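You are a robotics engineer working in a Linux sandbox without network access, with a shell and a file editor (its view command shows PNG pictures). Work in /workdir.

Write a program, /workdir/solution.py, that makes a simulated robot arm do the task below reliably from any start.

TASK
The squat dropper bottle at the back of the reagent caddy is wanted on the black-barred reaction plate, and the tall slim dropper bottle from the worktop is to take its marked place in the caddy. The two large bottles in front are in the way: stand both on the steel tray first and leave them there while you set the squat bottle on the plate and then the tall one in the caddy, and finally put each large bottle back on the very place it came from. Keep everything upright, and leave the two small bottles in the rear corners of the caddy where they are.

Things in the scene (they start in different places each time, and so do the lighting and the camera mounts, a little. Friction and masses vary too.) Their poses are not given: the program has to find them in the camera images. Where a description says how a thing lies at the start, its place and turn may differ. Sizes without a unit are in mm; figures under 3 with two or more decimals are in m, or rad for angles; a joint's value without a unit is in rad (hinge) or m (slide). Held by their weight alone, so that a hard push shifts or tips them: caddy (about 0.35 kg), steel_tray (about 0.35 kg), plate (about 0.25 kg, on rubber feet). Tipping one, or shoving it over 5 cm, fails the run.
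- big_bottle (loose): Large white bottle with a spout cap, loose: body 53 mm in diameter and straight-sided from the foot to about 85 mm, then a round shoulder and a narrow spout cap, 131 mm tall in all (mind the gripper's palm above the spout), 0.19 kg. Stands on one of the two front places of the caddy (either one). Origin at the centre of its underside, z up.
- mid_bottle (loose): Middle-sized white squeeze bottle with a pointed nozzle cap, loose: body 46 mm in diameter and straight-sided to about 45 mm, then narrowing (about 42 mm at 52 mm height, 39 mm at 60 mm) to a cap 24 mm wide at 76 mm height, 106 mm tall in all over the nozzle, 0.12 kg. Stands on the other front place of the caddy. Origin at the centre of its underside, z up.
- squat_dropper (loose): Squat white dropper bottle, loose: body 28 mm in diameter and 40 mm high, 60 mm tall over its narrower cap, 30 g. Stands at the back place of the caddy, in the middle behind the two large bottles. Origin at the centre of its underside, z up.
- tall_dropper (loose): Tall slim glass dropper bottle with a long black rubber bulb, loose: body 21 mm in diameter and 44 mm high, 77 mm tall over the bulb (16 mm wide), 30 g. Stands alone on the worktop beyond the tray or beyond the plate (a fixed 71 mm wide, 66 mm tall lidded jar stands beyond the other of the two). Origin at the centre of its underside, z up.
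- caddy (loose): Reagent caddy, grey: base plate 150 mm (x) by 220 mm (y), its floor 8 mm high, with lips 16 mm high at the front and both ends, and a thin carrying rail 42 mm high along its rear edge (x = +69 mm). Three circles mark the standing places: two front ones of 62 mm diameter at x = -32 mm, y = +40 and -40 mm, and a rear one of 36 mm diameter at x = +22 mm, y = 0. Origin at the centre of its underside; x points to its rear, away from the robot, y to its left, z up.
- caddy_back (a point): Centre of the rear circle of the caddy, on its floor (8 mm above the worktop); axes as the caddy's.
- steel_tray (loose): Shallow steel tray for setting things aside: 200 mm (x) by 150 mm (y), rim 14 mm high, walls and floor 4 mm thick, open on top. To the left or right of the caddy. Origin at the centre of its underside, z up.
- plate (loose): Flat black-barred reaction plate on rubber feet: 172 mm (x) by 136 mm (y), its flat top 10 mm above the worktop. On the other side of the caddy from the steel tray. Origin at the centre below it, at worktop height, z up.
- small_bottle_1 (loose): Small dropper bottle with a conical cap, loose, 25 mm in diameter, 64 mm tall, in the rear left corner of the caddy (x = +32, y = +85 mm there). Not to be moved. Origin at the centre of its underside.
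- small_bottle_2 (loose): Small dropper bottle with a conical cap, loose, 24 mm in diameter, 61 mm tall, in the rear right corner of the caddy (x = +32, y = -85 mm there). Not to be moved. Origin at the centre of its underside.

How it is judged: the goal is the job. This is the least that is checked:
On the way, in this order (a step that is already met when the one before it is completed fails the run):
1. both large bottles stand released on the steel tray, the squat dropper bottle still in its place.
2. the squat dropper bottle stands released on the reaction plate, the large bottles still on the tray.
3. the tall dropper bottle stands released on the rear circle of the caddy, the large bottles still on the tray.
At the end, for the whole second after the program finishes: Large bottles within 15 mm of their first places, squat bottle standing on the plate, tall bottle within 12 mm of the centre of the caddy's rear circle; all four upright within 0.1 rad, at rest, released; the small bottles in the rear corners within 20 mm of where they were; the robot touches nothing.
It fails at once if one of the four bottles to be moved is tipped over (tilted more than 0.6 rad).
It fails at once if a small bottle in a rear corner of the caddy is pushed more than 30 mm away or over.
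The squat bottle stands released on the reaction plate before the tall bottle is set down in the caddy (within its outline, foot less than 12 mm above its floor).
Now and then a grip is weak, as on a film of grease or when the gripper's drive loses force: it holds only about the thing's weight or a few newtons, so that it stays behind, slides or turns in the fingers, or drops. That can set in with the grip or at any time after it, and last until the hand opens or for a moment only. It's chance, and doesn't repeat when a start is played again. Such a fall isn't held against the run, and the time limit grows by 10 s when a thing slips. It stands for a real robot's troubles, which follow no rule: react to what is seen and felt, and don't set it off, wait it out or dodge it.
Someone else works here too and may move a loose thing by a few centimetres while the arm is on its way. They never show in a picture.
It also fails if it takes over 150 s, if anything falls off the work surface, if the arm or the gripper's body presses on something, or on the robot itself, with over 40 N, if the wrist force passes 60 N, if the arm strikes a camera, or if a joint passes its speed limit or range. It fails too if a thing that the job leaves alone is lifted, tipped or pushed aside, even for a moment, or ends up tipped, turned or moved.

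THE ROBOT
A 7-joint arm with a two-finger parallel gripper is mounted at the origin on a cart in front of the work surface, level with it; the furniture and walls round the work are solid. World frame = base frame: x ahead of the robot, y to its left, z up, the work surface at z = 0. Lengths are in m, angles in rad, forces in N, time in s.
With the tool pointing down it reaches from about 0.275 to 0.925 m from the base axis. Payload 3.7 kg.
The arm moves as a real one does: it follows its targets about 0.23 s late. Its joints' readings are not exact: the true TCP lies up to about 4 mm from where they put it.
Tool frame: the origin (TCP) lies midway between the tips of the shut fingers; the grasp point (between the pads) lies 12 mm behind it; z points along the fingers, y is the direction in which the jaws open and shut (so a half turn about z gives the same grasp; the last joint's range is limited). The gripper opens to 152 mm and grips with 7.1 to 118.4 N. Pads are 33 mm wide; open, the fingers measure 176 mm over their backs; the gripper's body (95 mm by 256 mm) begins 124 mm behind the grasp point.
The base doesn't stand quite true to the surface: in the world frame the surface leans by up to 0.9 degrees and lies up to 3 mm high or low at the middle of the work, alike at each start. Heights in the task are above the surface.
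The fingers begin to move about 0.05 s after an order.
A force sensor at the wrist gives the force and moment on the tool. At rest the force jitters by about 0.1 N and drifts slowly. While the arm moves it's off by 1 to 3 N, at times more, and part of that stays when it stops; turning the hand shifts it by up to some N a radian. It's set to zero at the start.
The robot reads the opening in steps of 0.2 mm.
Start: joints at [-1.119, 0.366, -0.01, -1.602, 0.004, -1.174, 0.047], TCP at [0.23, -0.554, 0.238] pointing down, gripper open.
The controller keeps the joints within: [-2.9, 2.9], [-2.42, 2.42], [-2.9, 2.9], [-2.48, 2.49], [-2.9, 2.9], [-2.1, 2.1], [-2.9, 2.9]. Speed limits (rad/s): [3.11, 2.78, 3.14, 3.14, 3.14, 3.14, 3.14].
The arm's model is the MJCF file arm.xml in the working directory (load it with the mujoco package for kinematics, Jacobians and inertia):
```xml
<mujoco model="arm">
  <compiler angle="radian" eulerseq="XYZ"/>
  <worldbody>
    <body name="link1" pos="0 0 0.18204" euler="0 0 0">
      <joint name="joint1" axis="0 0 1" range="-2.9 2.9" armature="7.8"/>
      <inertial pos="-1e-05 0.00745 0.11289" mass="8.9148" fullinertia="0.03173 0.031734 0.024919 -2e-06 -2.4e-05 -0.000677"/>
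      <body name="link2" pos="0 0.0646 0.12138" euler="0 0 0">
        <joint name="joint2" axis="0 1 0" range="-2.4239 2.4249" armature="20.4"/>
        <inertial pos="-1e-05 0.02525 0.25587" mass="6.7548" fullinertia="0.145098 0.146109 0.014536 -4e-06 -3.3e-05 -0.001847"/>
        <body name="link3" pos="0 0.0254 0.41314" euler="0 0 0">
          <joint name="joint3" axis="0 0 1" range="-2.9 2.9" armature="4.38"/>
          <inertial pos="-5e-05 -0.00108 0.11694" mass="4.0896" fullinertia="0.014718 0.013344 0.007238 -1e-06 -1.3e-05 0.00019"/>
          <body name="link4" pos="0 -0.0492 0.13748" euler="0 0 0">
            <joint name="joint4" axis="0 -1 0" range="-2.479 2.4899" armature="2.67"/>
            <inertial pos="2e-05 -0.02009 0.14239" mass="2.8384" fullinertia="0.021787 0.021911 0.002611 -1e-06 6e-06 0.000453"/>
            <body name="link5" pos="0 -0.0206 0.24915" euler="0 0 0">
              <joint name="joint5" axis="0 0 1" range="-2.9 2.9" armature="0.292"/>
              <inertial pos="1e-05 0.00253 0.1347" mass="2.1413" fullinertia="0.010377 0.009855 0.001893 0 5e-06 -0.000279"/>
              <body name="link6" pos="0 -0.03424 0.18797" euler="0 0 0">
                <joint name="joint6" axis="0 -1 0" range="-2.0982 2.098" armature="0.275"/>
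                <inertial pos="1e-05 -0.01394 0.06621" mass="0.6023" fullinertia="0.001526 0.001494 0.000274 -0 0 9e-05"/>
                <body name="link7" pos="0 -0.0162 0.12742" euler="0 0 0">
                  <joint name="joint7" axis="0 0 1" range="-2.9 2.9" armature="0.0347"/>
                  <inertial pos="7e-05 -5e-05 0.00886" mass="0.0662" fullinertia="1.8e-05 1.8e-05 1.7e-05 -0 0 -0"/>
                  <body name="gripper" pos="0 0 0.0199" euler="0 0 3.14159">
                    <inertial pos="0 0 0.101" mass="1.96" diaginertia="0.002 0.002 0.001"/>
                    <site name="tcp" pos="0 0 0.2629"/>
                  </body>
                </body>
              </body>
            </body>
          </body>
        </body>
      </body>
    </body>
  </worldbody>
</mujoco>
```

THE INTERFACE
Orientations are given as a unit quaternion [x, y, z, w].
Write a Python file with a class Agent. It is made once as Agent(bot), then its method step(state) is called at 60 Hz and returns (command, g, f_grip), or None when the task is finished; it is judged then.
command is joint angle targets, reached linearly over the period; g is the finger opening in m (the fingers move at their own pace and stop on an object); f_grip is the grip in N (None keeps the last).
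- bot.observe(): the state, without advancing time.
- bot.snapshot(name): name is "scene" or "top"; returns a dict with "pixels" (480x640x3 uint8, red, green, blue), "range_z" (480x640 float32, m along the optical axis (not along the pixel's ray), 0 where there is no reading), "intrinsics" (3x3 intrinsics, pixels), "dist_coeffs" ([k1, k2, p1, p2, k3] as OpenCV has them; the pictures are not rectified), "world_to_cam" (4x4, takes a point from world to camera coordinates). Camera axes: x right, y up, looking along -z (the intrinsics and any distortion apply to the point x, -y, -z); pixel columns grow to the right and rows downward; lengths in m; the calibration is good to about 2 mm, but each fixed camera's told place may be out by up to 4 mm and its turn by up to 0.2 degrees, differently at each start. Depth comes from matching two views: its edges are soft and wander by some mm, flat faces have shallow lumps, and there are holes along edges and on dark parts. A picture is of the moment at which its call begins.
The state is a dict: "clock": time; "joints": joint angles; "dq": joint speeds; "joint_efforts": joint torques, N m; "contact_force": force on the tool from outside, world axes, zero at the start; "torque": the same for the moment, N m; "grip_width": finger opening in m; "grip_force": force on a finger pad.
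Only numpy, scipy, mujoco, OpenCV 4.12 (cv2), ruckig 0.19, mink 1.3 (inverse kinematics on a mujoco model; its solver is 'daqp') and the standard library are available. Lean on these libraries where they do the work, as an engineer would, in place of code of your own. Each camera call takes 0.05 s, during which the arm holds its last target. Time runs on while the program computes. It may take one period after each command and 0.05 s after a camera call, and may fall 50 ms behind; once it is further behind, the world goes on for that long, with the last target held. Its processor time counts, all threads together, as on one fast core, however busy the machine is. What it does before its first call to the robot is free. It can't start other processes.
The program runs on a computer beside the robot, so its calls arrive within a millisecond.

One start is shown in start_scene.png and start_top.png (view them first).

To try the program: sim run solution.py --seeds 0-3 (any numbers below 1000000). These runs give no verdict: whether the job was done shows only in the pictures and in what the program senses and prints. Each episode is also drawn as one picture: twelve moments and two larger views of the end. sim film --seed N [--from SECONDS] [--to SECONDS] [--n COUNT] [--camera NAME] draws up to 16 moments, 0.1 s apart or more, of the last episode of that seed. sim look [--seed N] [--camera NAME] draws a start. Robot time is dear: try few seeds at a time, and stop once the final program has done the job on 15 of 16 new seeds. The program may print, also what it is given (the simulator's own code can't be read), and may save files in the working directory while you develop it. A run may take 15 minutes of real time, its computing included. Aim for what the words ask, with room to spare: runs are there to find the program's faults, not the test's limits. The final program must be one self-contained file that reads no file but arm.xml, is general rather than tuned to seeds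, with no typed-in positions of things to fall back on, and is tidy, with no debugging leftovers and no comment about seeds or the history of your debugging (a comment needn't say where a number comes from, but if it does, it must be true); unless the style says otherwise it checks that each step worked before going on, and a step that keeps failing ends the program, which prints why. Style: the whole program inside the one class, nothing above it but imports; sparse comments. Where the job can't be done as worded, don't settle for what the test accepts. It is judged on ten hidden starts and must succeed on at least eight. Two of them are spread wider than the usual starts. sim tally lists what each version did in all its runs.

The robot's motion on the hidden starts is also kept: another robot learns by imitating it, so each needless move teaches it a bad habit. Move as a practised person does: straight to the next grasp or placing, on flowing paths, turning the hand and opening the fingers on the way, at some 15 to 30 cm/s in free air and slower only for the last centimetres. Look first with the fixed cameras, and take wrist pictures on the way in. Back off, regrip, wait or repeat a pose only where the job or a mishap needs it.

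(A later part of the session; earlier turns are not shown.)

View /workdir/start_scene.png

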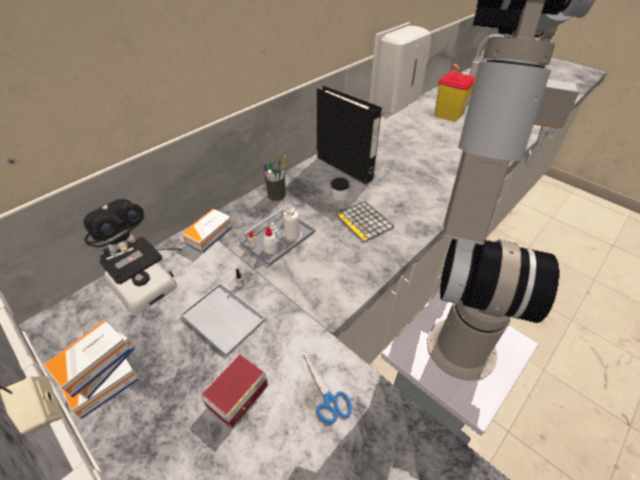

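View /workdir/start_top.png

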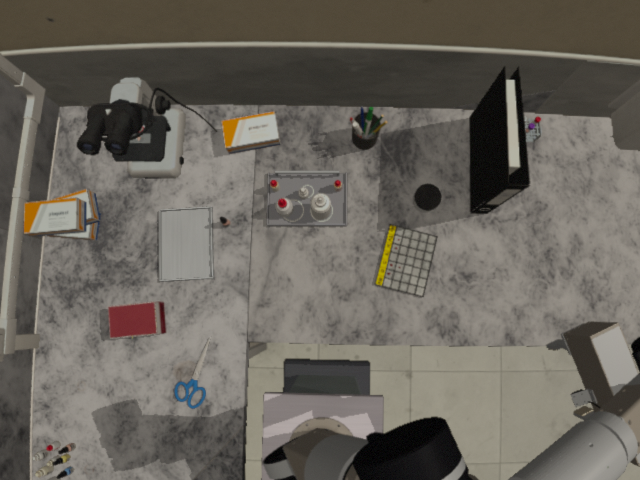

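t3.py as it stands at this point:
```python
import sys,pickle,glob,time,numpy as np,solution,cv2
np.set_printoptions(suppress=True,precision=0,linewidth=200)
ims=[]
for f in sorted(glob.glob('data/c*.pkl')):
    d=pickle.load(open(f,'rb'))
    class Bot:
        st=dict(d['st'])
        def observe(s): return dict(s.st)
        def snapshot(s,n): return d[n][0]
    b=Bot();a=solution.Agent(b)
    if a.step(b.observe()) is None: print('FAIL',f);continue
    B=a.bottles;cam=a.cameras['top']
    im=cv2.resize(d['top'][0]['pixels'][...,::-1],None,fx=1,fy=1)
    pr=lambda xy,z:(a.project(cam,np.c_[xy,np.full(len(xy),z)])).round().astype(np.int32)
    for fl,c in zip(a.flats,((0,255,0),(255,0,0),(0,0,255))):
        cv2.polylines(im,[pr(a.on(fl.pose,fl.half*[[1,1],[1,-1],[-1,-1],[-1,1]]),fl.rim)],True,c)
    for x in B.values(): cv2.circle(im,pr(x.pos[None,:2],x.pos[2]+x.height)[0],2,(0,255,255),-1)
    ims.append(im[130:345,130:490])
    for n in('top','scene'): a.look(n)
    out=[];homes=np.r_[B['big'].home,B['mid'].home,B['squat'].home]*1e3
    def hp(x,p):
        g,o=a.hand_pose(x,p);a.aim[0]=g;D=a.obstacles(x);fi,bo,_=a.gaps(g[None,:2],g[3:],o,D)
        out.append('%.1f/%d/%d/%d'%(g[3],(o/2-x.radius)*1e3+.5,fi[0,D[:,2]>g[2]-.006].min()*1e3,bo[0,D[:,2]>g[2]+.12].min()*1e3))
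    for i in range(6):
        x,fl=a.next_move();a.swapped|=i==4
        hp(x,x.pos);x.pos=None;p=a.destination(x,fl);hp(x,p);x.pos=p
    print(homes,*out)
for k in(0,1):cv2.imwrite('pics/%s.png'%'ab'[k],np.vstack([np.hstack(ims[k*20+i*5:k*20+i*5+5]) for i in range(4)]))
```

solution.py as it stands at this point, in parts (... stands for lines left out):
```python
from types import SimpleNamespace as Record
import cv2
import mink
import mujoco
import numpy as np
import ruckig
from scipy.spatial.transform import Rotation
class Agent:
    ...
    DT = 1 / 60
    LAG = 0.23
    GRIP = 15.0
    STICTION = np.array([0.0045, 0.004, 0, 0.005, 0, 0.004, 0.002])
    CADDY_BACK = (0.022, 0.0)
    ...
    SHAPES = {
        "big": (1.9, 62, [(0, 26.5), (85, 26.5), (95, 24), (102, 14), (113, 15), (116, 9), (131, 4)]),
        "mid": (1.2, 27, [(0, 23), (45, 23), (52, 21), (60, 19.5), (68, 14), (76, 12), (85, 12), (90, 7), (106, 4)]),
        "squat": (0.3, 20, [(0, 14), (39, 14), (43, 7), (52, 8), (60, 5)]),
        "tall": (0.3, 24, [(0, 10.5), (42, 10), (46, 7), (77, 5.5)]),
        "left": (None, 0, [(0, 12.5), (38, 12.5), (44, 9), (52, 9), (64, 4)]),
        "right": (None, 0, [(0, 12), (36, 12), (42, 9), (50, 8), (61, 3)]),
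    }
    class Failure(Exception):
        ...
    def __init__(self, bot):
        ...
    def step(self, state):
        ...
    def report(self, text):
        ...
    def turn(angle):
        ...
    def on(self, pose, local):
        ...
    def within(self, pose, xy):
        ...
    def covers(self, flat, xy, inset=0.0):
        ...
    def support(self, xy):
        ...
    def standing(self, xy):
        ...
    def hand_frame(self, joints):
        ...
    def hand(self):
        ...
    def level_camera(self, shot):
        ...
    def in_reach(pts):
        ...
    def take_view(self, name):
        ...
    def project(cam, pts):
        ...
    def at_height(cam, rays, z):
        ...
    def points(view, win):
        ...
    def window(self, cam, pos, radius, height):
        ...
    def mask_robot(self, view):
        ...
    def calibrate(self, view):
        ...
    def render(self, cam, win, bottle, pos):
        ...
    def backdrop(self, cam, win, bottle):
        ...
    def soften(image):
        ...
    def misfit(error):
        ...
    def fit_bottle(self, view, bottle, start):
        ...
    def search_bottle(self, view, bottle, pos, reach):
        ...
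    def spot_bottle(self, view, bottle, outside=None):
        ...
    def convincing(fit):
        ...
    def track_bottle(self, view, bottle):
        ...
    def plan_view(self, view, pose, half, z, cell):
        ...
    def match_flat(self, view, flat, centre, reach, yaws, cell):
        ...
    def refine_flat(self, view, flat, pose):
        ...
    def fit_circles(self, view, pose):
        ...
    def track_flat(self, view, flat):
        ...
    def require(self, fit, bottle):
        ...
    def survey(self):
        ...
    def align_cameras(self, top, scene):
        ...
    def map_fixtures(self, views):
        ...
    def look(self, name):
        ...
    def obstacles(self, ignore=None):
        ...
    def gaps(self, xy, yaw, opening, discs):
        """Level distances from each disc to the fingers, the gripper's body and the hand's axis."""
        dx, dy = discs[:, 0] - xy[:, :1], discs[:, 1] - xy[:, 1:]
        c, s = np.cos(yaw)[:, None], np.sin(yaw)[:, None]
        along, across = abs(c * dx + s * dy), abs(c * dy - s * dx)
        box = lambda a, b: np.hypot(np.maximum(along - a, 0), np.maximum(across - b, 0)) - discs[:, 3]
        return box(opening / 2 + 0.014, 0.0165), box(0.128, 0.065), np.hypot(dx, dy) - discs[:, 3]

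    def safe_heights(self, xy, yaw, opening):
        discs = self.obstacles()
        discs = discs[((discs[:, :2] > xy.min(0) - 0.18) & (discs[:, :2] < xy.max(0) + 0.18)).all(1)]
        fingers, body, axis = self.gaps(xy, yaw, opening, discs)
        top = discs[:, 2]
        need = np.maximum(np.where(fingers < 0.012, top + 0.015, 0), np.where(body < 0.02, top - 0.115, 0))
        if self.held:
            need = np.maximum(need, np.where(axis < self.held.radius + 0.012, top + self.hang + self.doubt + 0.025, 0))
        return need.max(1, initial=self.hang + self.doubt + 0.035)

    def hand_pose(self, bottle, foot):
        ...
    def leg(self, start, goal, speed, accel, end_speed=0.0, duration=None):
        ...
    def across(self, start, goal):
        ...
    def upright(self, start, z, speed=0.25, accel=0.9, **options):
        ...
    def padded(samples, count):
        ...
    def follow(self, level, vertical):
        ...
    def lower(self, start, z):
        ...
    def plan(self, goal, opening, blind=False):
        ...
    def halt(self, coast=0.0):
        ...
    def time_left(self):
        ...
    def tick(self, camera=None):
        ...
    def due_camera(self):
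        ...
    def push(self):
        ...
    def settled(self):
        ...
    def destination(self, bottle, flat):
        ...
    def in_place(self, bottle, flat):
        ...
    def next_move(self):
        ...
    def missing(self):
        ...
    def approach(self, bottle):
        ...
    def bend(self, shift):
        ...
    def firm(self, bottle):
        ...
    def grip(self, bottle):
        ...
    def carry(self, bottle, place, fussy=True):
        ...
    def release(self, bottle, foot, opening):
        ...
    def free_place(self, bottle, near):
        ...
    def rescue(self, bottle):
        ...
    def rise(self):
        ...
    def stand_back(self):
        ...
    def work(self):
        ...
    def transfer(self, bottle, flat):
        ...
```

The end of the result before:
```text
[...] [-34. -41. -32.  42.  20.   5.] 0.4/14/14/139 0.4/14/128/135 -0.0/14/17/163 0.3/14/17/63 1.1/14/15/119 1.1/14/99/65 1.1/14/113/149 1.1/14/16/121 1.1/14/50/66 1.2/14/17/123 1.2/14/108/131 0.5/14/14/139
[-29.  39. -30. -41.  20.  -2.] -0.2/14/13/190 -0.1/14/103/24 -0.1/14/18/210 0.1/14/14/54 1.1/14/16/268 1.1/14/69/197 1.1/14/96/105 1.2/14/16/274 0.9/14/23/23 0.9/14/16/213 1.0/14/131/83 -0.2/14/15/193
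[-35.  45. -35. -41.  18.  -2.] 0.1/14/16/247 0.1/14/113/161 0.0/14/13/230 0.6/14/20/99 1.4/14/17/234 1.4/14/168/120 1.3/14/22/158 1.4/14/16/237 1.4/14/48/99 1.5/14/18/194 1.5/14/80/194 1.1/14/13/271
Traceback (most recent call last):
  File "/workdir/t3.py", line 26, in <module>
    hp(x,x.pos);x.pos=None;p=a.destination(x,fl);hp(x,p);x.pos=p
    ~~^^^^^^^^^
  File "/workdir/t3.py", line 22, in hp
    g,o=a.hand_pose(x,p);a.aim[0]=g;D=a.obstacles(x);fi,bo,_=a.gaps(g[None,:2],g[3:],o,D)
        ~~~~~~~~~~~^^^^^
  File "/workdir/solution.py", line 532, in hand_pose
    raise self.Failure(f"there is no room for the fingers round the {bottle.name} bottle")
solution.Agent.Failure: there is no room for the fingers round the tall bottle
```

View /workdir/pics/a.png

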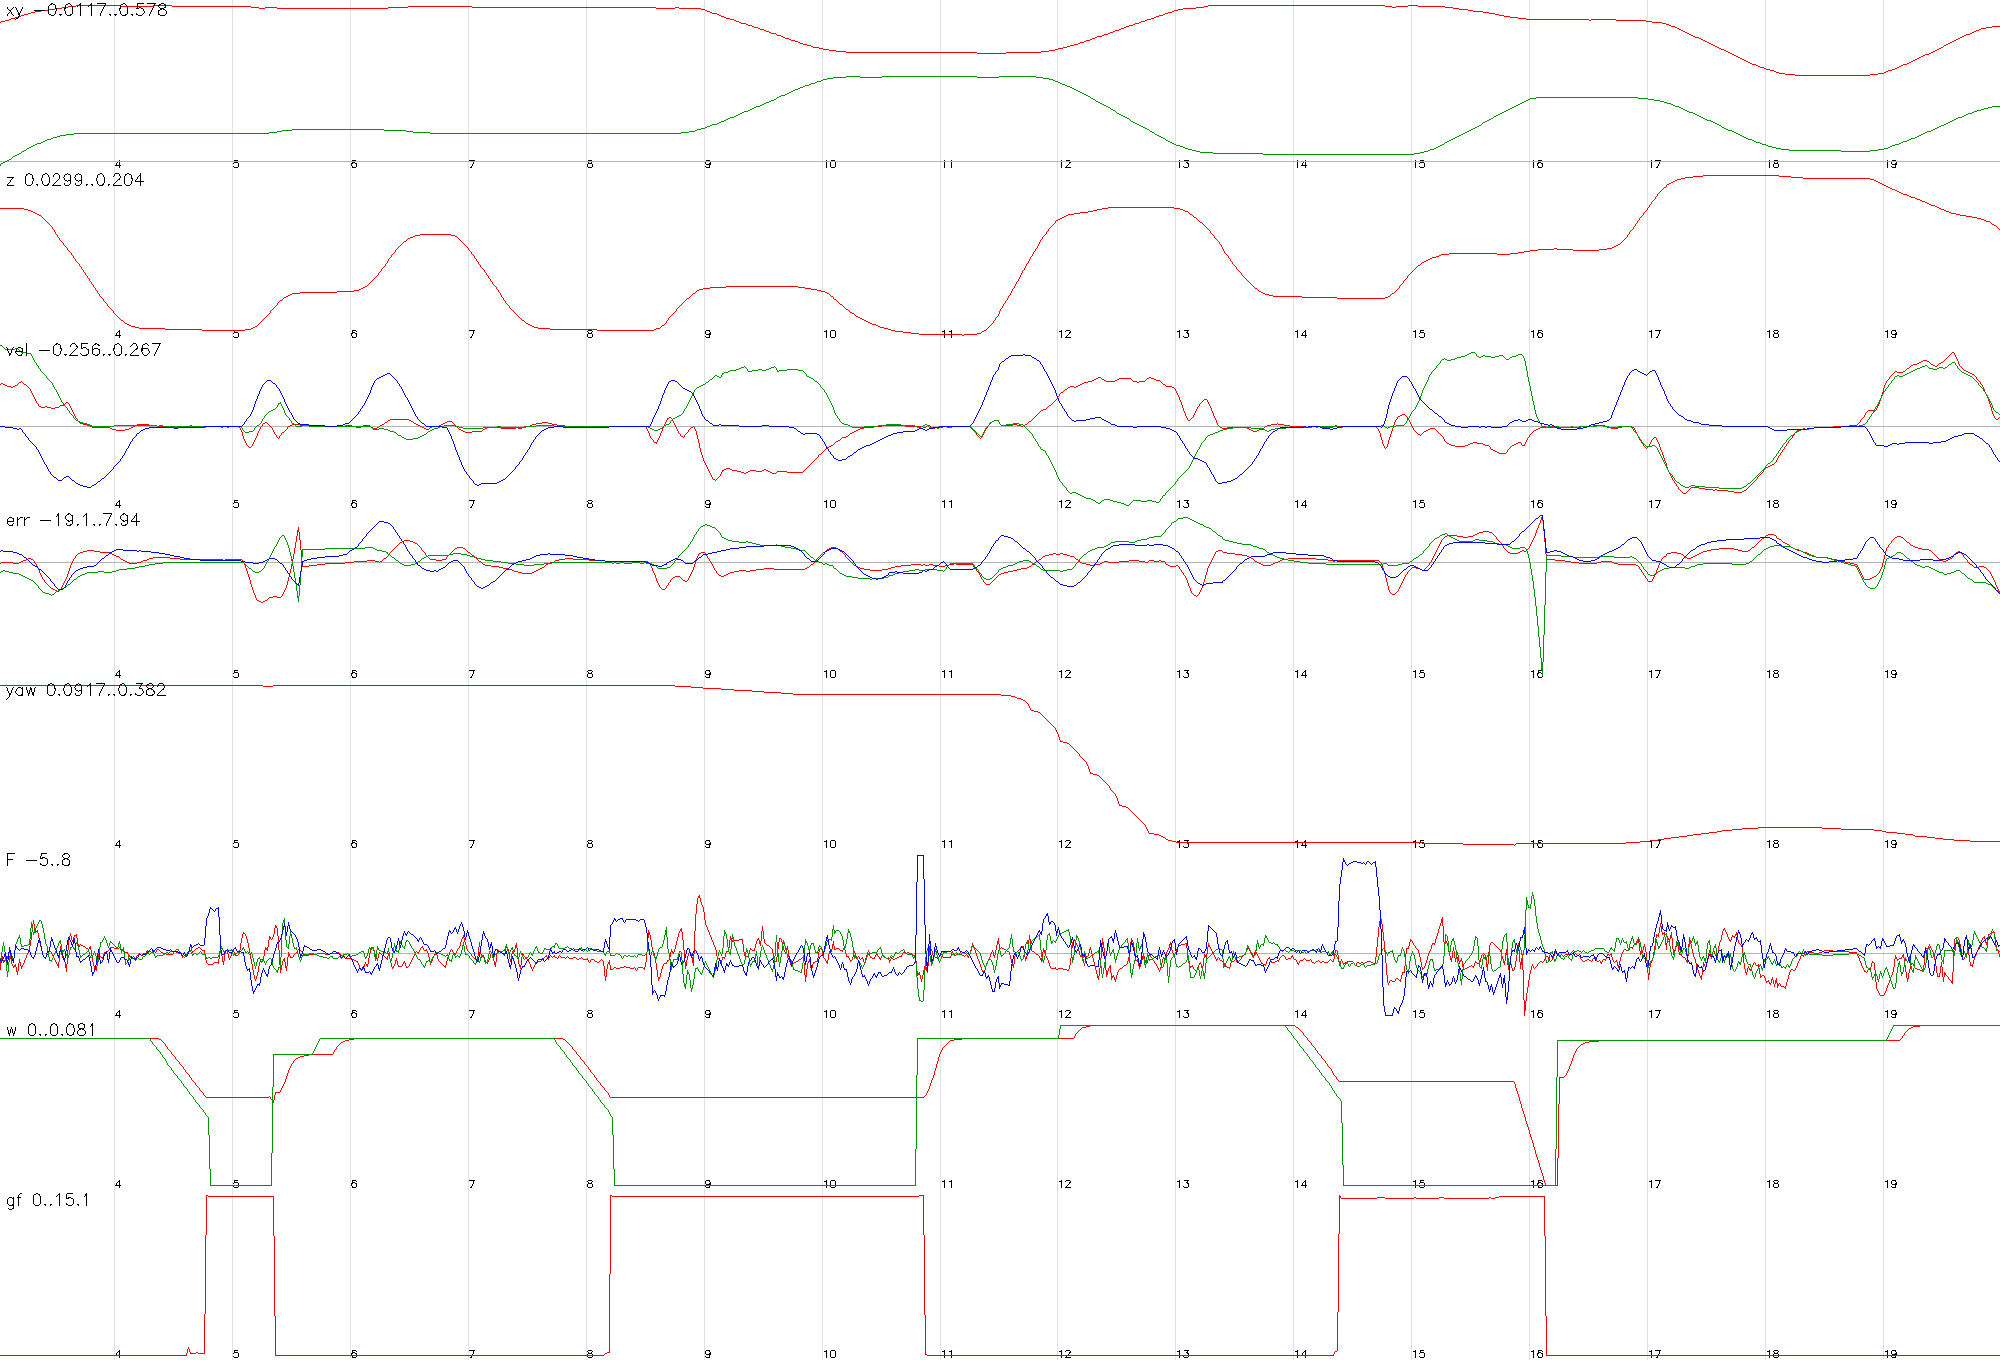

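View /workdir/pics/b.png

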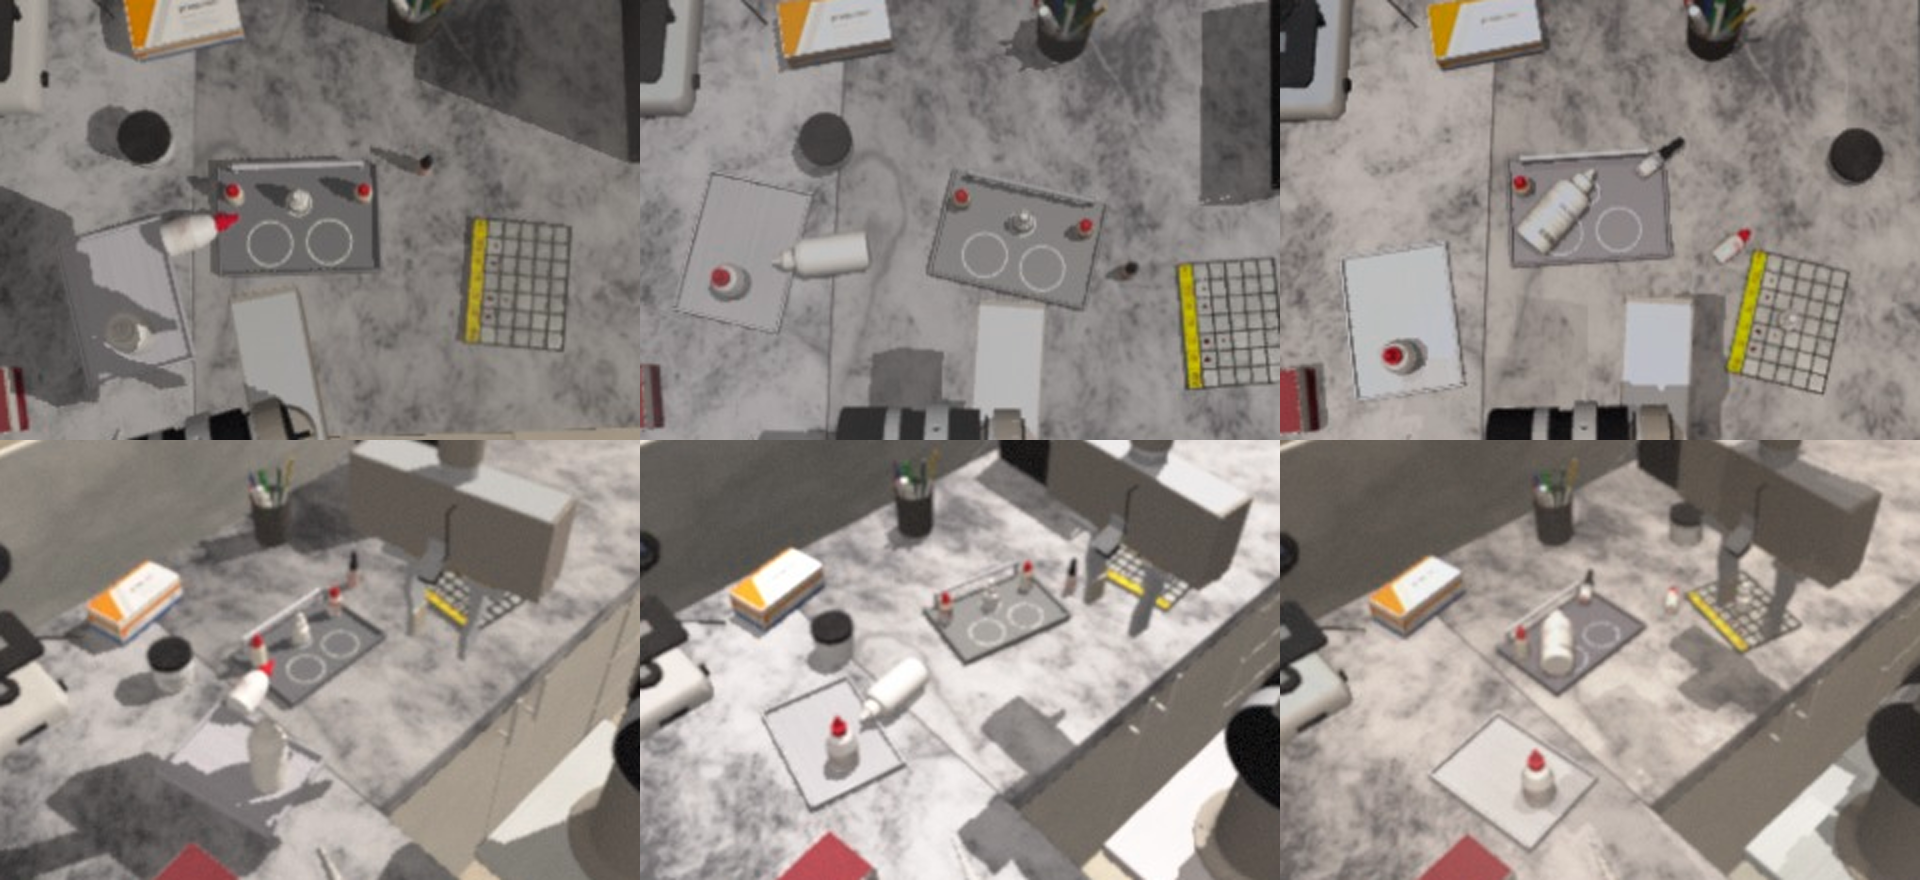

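```bash
cd /workdir; python - <<'E'
s=open('t3.py').read()
s=s.replace("        g,o=a.hand_pose(x,p);a.aim","""        try: a.hand_pose(x,p)
        except a.Failure:
            out.append('NONE');im=np.full((600,600,3),255,np.uint8)
            for q in a.fixtures[np.argsort(a.fixtures[:,2])]:
                cv2.circle(im,(int(300-(q[1]-p[1])*1500),int(300-(q[0]-p[0])*1500)),6,cv2.applyColorMap(np.uint8([[min(q[2]/.3,1)*255]]),cv2.COLORMAP_TURBO)[0,0].tolist(),-1)
            cv2.circle(im,(300,300),15,0);cv2.circle(im,(300,300),97,0)
            bad.append(np.hstack([im,cv2.resize(d['top'][0]['pixels'][60:300,300:540,::-1],(600,600)),cv2.resize(d['scene'][0]['pixels'][50:290,220:460,::-1],(600,600))]));cv2.imwrite('pics/c.png',np.vstack(bad[:3]));return
        g,o=a.hand_pose(x,p);a.aim""").replace("ims=[]","ims=[];bad=[]")
open('t3.py','w').write(s)
E
python t3.py | tail -31
```

View /workdir/pics/c.png

View /workdir/pics/a.png

View /workdir/pics/b.png

```text
[-27. -39. -31.  41.  21.   2.] -0.1/14/15/234 -0.1/14/159/71 -0.1/14/12/247 0.8/14/21/83 1.1/14/16/230 1.1/14/121/93 1.1/14/50/78 1.1/14/16/229 1.1/14/38/66 1.1/14/17/253 1.1/14/196/148 -0.2/14/15/227
[-33.  41. -32. -40.  23.  -3.] -0.1/14/15/148 -0.1/14/134/73 0.0/14/16/160 0.5/14/16/68 1.4/14/17/140 1.4/14/77/86 1.4/14/76/54 1.4/14/18/141 1.4/14/52/44 1.4/14/33/202 1.4/14/157/137 -0.0/14/17/152
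[-41. -38. -32.  43.  16.   2.] 0.3/10/12/171 0.3/14/129/175 0.2/14/18/181 0.1/14/14/150 -0.9/14/16/155 -0.9/14/108/82 1.2/14/58/9 1.5/14/16/149 1.5/14/51/118 1.5/14/20/139 1.5/14/144/173 0.8/10/12/203
[-28. -39. -34.  37.  21.  -1.] 0.4/14/16/215 0.4/14/132/176 1.1/14/16/244 1.1/14/31/77 1.1/14/19/204 1.1/14/92/128 1.1/14/79/67 1.1/14/18/203 1.1/14/31/77 1.2/14/17/239 1.2/14/103/168 0.4/14/17/215
[-32.  39. -25. -51.  22.   1.] 0.4/14/14/215 0.4/14/68/66 1.5/14/17/220 1.5/14/48/25 1.5/14/22/249 1.4/14/187/178 1.4/14/69/46 1.4/14/27/246 1.5/14/48/25 1.5/14/22/220 1.5/14/101/114 0.9/14/16/221
[-31. -40. -38.  43.  20.   2.] 0.5/14/16/239 0.5/14/136/200 -0.0/14/17/201 0.4/14/16/152 1.2/14/16/165 1.2/14/200/152 1.2/14/53/67 1.2/14/16/163 1.2/14/50/152 1.3/14/17/136 1.4/14/150/196 0.6/14/16/242
[-34.  45. -35. -42.  22.   0.] 0.0/14/17/175 0.1/14/158/81 0.1/14/17/186 0.8/14/16/61 1.5/14/17/179 1.5/14/90/96 1.5/14/74/34 1.5/14/20/185 1.5/14/47/64 1.5/14/35/241 1.4/14/201/153 0.1/14/18/171
[-28. -41. -35.  38.  26.   5.] 0.0/14/16/222 0.1/14/128/50 0.1/14/15/236 0.7/14/21/51 1.3/14/16/240 1.3/14/64/177 1.3/14/43/54 1.2/14/18/247 1.1/14/39/28 1.1/14/17/231 1.2/14/136/109 -0.2/14/17/212
[-34.  45. -33. -41.  22.  -4.] -0.2/14/13/206 -0.2/14/161/111 -0.2/14/18/203 -0.3/14/14/24 1.3/14/17/186 1.2/14/111/134 1.2/14/70/45 1.3/14/18/187 1.3/14/41/86 1.3/14/36/237 1.3/14/217/165 -0.1/14/16/211
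[-29.  44. -25. -56.  22.   1.] -0.1/14/17/199 -0.1/14/163/197 0.2/14/14/194 0.7/14/20/161 1.2/14/16/173 1.2/14/118/69 1.6/14/98/24 1.6/14/25/187 1.6/14/48/158 1.6/14/23/135 1.6/14/201/223 1.6/14/22/232
[-34. -40. -34.  40.  23.   2.] 0.5/14/16/232 0.5/14/79/205 0.0/14/16/242 0.1/14/14/106 1.3/14/16/220 1.3/14/239/190 1.3/14/21/138 1.3/14/18/218 1.3/14/47/129 1.3/14/18/193 1.3/14/49/210 0.6/14/17/232
[-35.  39. -32. -42.  21.   2.] 0.5/14/16/197 0.5/14/110/106 0.0/14/14/187 -0.5/14/21/63 -1.2/14/16/177 -1.2/14/172/108 -0.8/14/109/138 -1.2/14/16/175 -0.5/14/21/63 -1.1/14/17/153 -0.5/14/79/118 0.2/14/17/204
[-27. -43. -30.  46.  23.   1.] 0.1/14/16/184 0.1/14/184/157 0.0/10/12/186 0.5/14/20/127 1.4/14/17/254 1.3/14/60/190 1.3/14/95/68 1.4/14/18/253 1.3/14/48/132 1.3/14/16/225 1.3/14/182/199 1.4/10/13/231
[-31.  43. -32. -37.  19.  -2.] -0.3/14/16/226 -0.3/14/95/155 -0.8/14/15/178 -0.6/10/16/141 1.0/14/16/197 0.9/14/154/105 1.0/14/61/24 1.1/14/17/188 1.1/14/42/76 1.1/14/18/192 1.1/14/97/148 -0.3/14/15/226
[-28. -42. -32.  39.  23.   7.] 0.2/14/18/190 0.3/14/137/176 0.3/10/12/197 0.7/14/20/148 1.4/14/17/201 1.4/14/104/153 1.5/14/87/63 1.5/14/20/206 1.5/14/48/76 1.5/14/21/236 1.5/14/174/151 0.1/14/15/195
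[-30.  44. -36. -39.  24.   4.] 0.1/14/17/211 0.1/14/120/162 0.0/14/17/212 0.7/14/20/98 1.5/14/17/208 1.4/14/116/66 1.5/14/60/26 1.4/14/19/208 1.4/14/47/97 1.4/14/19/169 1.4/14/91/184 0.1/14/17/211
[-31.  42. -29. -66.  19.  -9.] 1.5/14/16/206 1.3/14/162/152 1.3/14/30/223 1.3/14/50/62 1.3/14/21/180 1.3/14/102/108 0.8/14/73/24 1.2/14/16/162 1.2/14/47/59 1.2/14/24/212 1.2/14/196/146 1.2/14/19/197
Stopped at 0.0 s: the left bottle is not to be seen
FAIL data/c1799216047517_1836.pkl
[-30.  43. -29. -60.  18. -11.] 1.4/14/16/216 1.3/14/202/219 1.3/14/30/254 1.3/14/41/138 1.3/14/21/213 1.3/14/142/156 1.3/14/76/64 1.3/14/24/210 1.3/14/41/138 1.3/14/29/254 1.3/14/266/219 1.3/14/21/214
[-26. -37. -31.  41.  22.   3.] 0.4/14/19/241 0.4/14/87/72 -0.2/14/17/225 -0.3/14/14/27 1.1/14/16/242 1.1/14/108/190 1.1/14/88/81 1.1/14/17/243 1.5/14/51/24 1.5/14/24/232 1.5/14/108/108 0.5/14/19/238
[-29.  41. -34. -41.  21.  -3.] -0.1/14/14/233 -0.2/14/171/93 0.0/14/18/230 0.7/14/27/26 1.3/14/17/222 1.4/14/104/184 1.4/14/122/28 1.5/14/21/227 1.4/14/51/64 1.4/14/24/276 1.3/14/174/152 -0.0/14/17/231
[-24.  50. -34. -43.  18.   2.] -0.0/14/15/230 -0.0/14/123/70 -0.0/14/17/203 -0.0/10/18/45 -1.1/14/17/192 -1.1/14/166/81 -1.2/14/22/98 -1.2/14/15/191 -0.6/10/18/80 -0.6/14/17/155 -0.5/14/119/120 -0.0/14/15/230
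[-33. -36. -34.  41.  24.  -1.] 0.4/14/16/231 0.4/14/107/215 -0.2/14/16/199 -0.3/14/14/168 1.1/14/16/253 1.1/14/131/189 1.1/14/47/102 1.1/14/18/255 1.1/14/50/152 1.2/14/17/238 1.1/14/83/224 0.4/14/16/228
[-27.  42. -34. -39.  20.  -4.] -0.3/14/13/200 -0.3/14/188/106 -0.2/14/17/189 -0.9/14/26/26 -1.1/10/12/161 -0.5/14/74/142 -0.5/14/73/80 -1.1/10/12/159 -1.1/14/39/55 -0.1/14/14/193 -0.1/14/190/113 -0.2/14/16/205
[-27. -46. -26.  49.  24.   1.] -0.1/10/12/214 -0.0/14/39/85 0.0/14/16/222 -0.5/14/15/21 -1.1/10/11/250 -1.1/14/165/123 -1.1/14/86/55 -1.1/14/13/250 -0.5/14/15/21 -0.4/14/15/211 -0.4/14/41/81 -0.1/14/14/214
[-32. -38. -32.  39.  23.   3.] -0.2/14/17/246 -0.2/14/193/111 -0.0/14/15/240 -0.5/14/20/51 1.1/14/16/209 1.1/14/78/175 1.1/14/40/71 1.1/14/18/211 1.1/14/32/109 1.1/14/19/256 1.2/14/217/184 -0.3/14/17/242
[-36. -42. -33.  42.  20.  -2.] 0.3/14/15/194 0.3/14/92/227 0.2/14/17/197 0.2/14/14/140 -1.0/14/16/261 -1.0/14/195/97 -1.0/14/59/68 -1.0/14/17/263 -0.5/14/18/156 -0.5/14/16/193 -0.4/14/76/229 0.3/14/16/194
[-28.  43. -31. -39.  25.  -1.] 0.3/14/17/225 0.3/14/177/141 0.2/10/13/201 -0.5/14/21/256 -1.1/14/16/181 -1.3/14/78/27 -1.3/14/43/35 -1.2/14/23/189 -0.7/14/32/268 -1.0/14/17/158 -0.7/14/195/207 0.3/14/15/225
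[-30. -44. -34.  43.  19.   2.] 0.3/14/17/208 0.3/14/158/162 0.3/14/12/229 0.6/14/20/190 1.4/14/17/222 1.4/14/106/87 1.4/14/83/24 1.4/14/16/224 1.4/14/48/138 1.4/14/21/231 1.4/14/195/163 1.6/10/12/250
[-38. -40. -31.  40.  20.  -2.] 0.1/14/14/193 0.1/14/87/204 -0.0/14/15/187 -0.4/14/16/125 -1.3/14/16/180 -1.3/14/216/158 -0.6/14/85/90 -1.3/14/16/182 -0.5/14/19/134 -0.4/14/16/159 -0.4/14/68/210 0.1/14/13/194
Traceback (most recent call last):
  File "/workdir/t3.py", line 35, in <module>
    for k in(0,1):cv2.imwrite('pics/%s.png'%'ab'[k],np.vstack([np.hstack(ims[k*20+i*5:k*20+i*5+5]) for i in range(4)]))
                                                    ~~~~~~~~~^^^^^^^^^^^^^^^^^^^^^^^^^^^^^^^^^^^^^^^^^^^^^^^^^^^^^^^^^
ValueError: all the input array dimensions except for the concatenation axis must match exactly, but along dimension 1, the array at index 0 has size 1800 and the array at index 3 has size 1440
```

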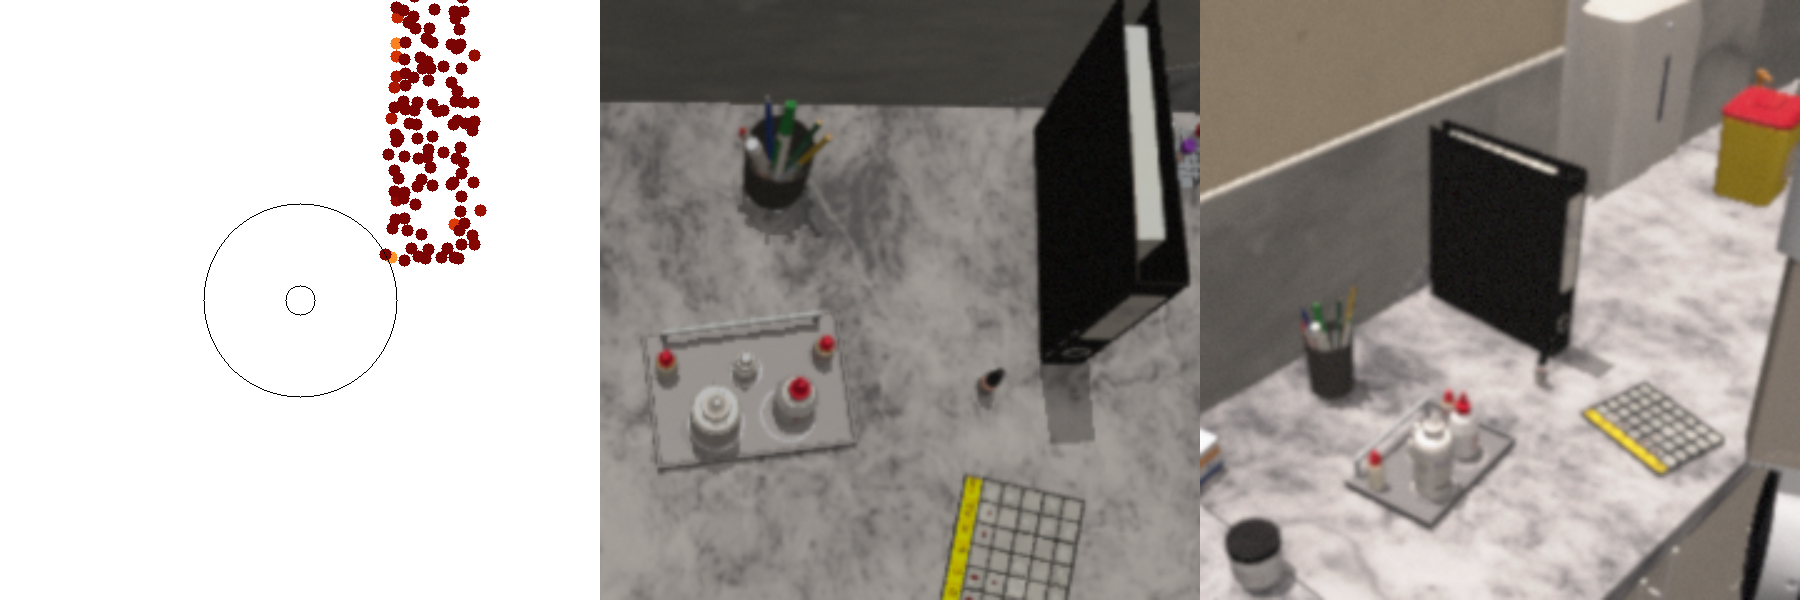

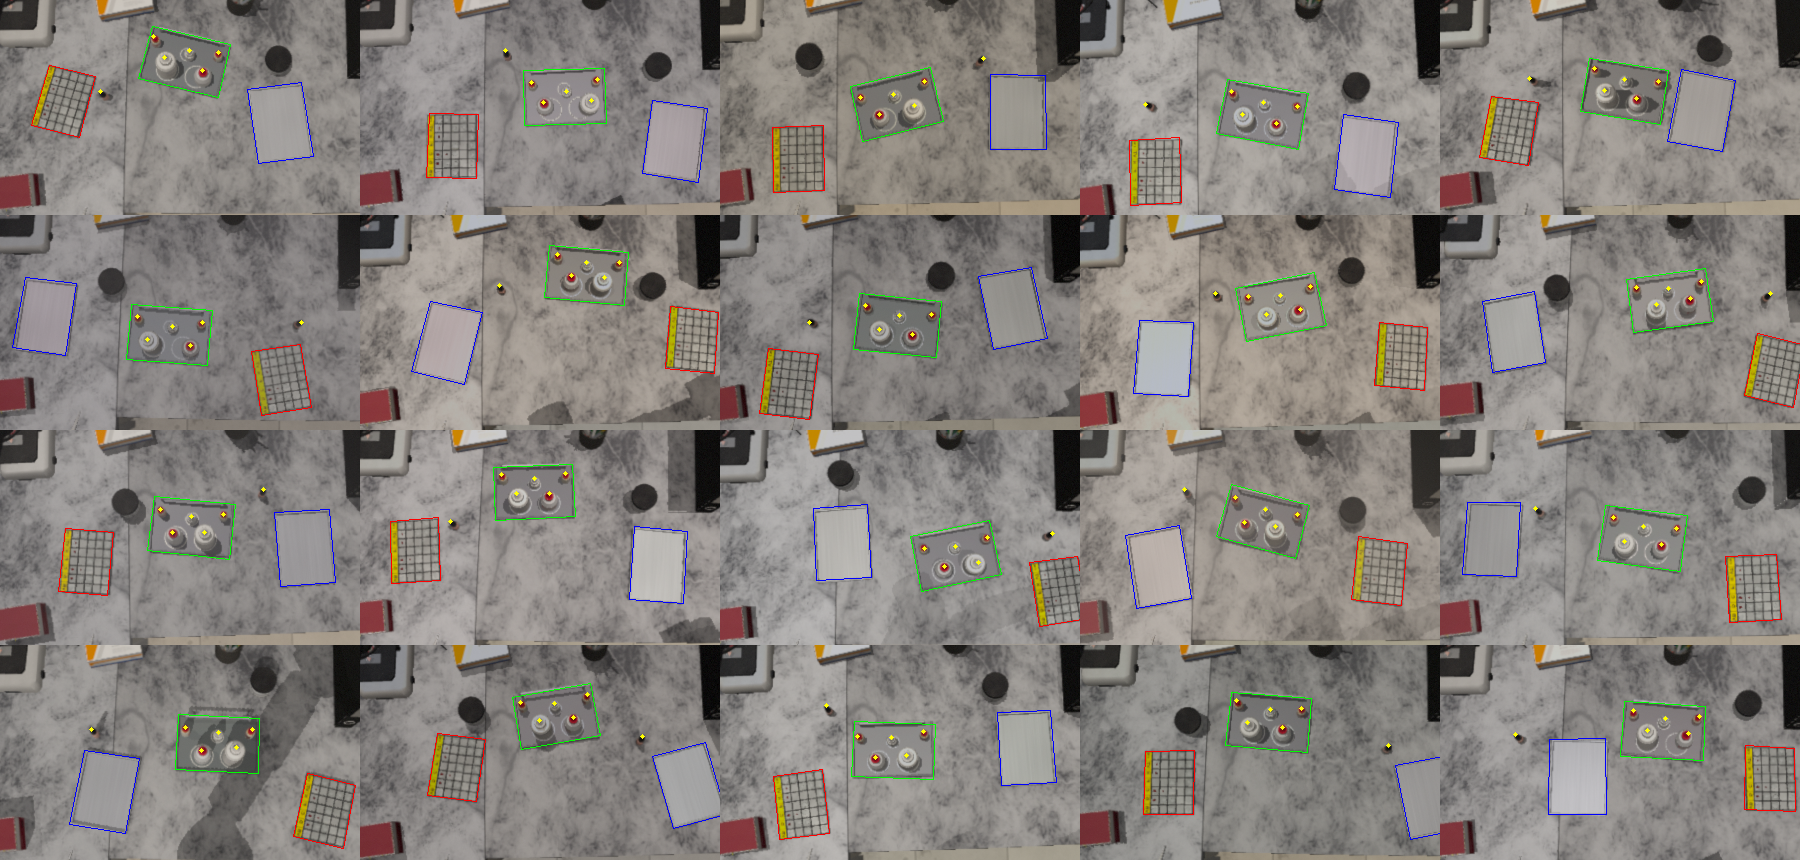

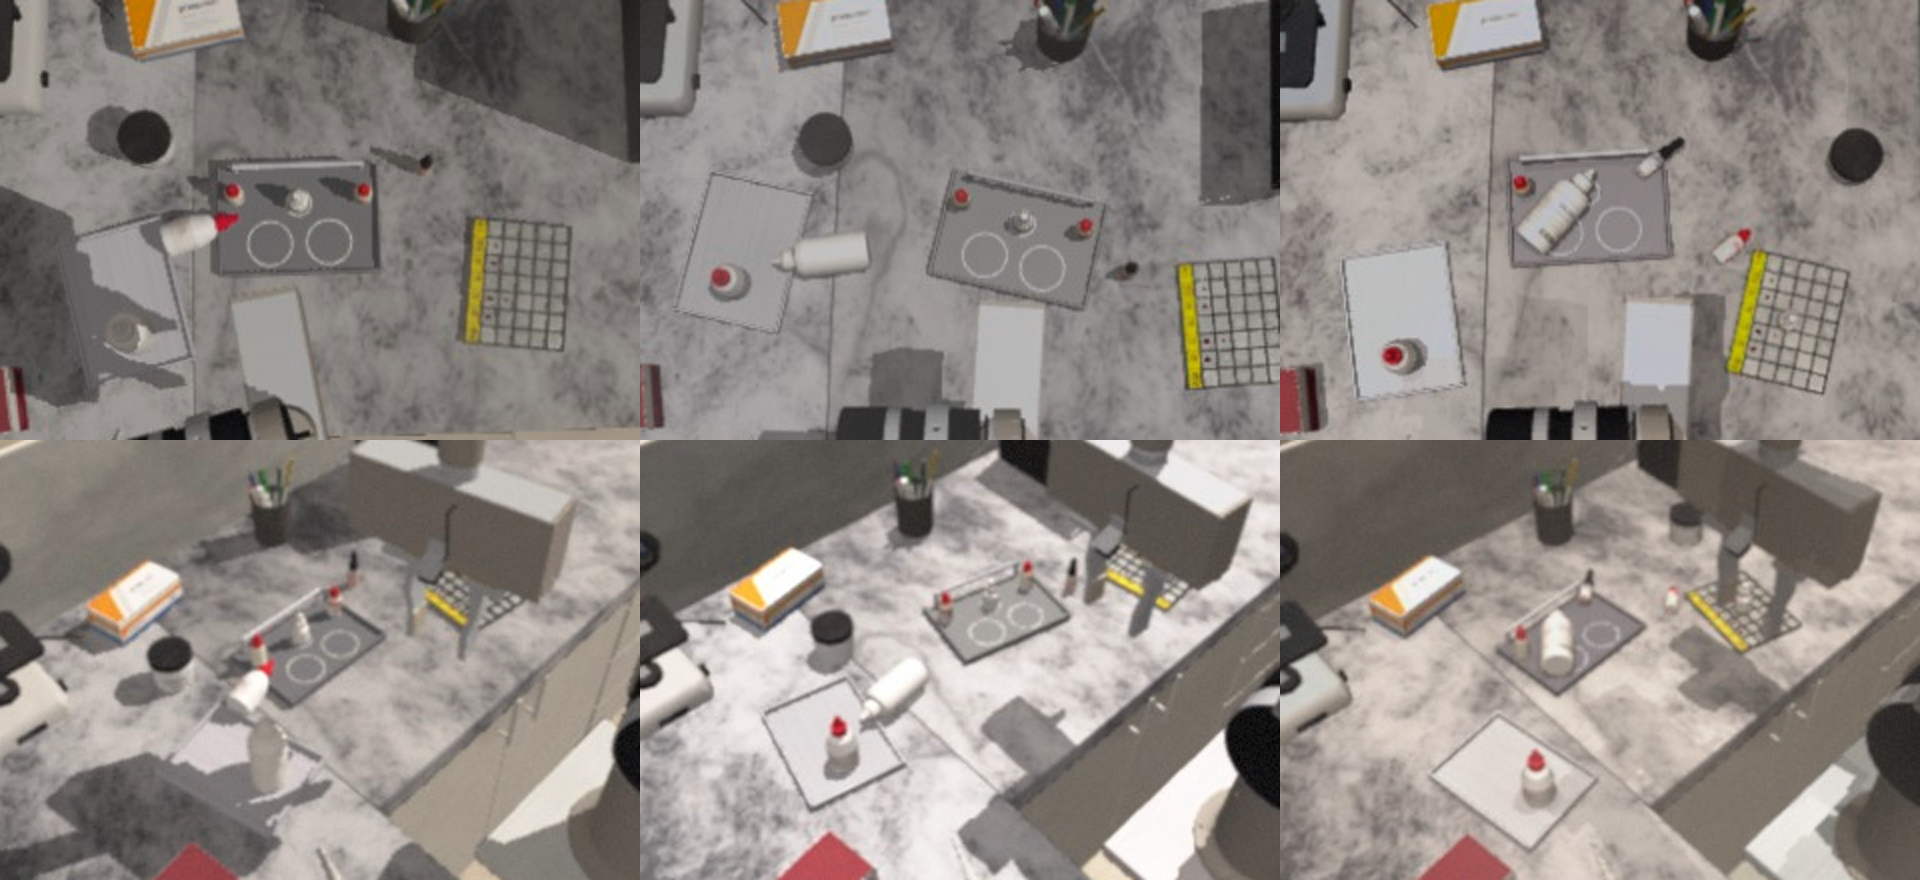

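```bash
cd /workdir; python - <<'E'
s=open('solution.py').read()
def between(a,b,new):
    global s
    i=s.index(a);j=s.index(b,i) if b else len(s);s=s[:i]+new+s[j:]
between("        along, across = abs(","    def safe_heights",'''        along, across = abs(c * dx + s * dy), c * dy - s * dx

        def box(length, width, centre=0.0):
            return np.hypot(np.maximum(along - length, 0), np.maximum(abs(across - centre) - width, 0)) - discs[:, 3]

        body_and_bracket = np.minimum(box(0.128, 0.032), box(0.04, 0.02, centre=0.046))
        return box(opening / 2 + 0.014, 0.0165), body_and_bracket, np.hypot(dx, dy) - discs[:, 3]

''')
open('solution.py','w').write(s)
E
cat > t4.py <<'E'
import pickle,numpy as np,solution,cv2
d=pickle.load(open('data/c1799216047517_1836.pkl','rb'))
class Bot:
    def observe(s): return dict(d['st'])
    def snapshot(s,n): return d[n][0]
class A(solution.Agent):
    def require(s,f,b): print(b.name,f,s.caddy.pose);super().require(f,b)
a=A(Bot());a.step(d['st']);v=a.take_view('top')
cv2.imwrite('pics/c.png',cv2.resize(np.hstack([v.pixels[140:280,230:400,::-1],cv2.applyColorMap(np.clip(v.height*v.valid/.14*255,0,255).astype(np.uint8),cv2.COLORMAP_TURBO)[140:280,230:400]]),None,fx=5,fy=5,interpolation=0))
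E
python t4.py
```

View /workdir/pics/c.png

```text
big namespace(pos=array([0.25881338, 0.83279422, 0.        ]), visible=np.float32(0.9149161), absent=np.float32(0.027142646), match=np.float32(0.5850812), error=np.float32(0.010202755)) None
big namespace(pos=array([0.21129414, 0.85076809, 0.        ]), visible=np.float32(0.7977437), absent=np.float32(0.012311572), match=np.float32(0.5802187), error=np.float32(0.01221786)) [0.23981338 0.92979422 0.79      ]
mid namespace(pos=array([0.25443994, 0.83007893, 0.008     ]), visible=np.float32(0.83979857), absent=np.float32(0.048847556), match=np.float32(0.38889205), error=np.float32(0.011463985)) [0.23981338 0.92979422 0.79      ]
squat namespace(pos=array([0.29989262, 0.8426695 , 0.008     ]), visible=np.float32(0.72461784), absent=np.float32(0.0), match=np.float32(0.33239755), error=np.float32(0.019821905)) [0.23981338 0.92979422 0.79      ]
left namespace(pos=array([0.24613206, 0.86259379, 0.008     ]), visible=np.float32(0.0), absent=np.float32(0.0), match=np.float32(0.0), error=1.0) [0.23981338 0.92979422 0.79      ]
Stopped at 0.0 s: the left bottle is not to be seen
```

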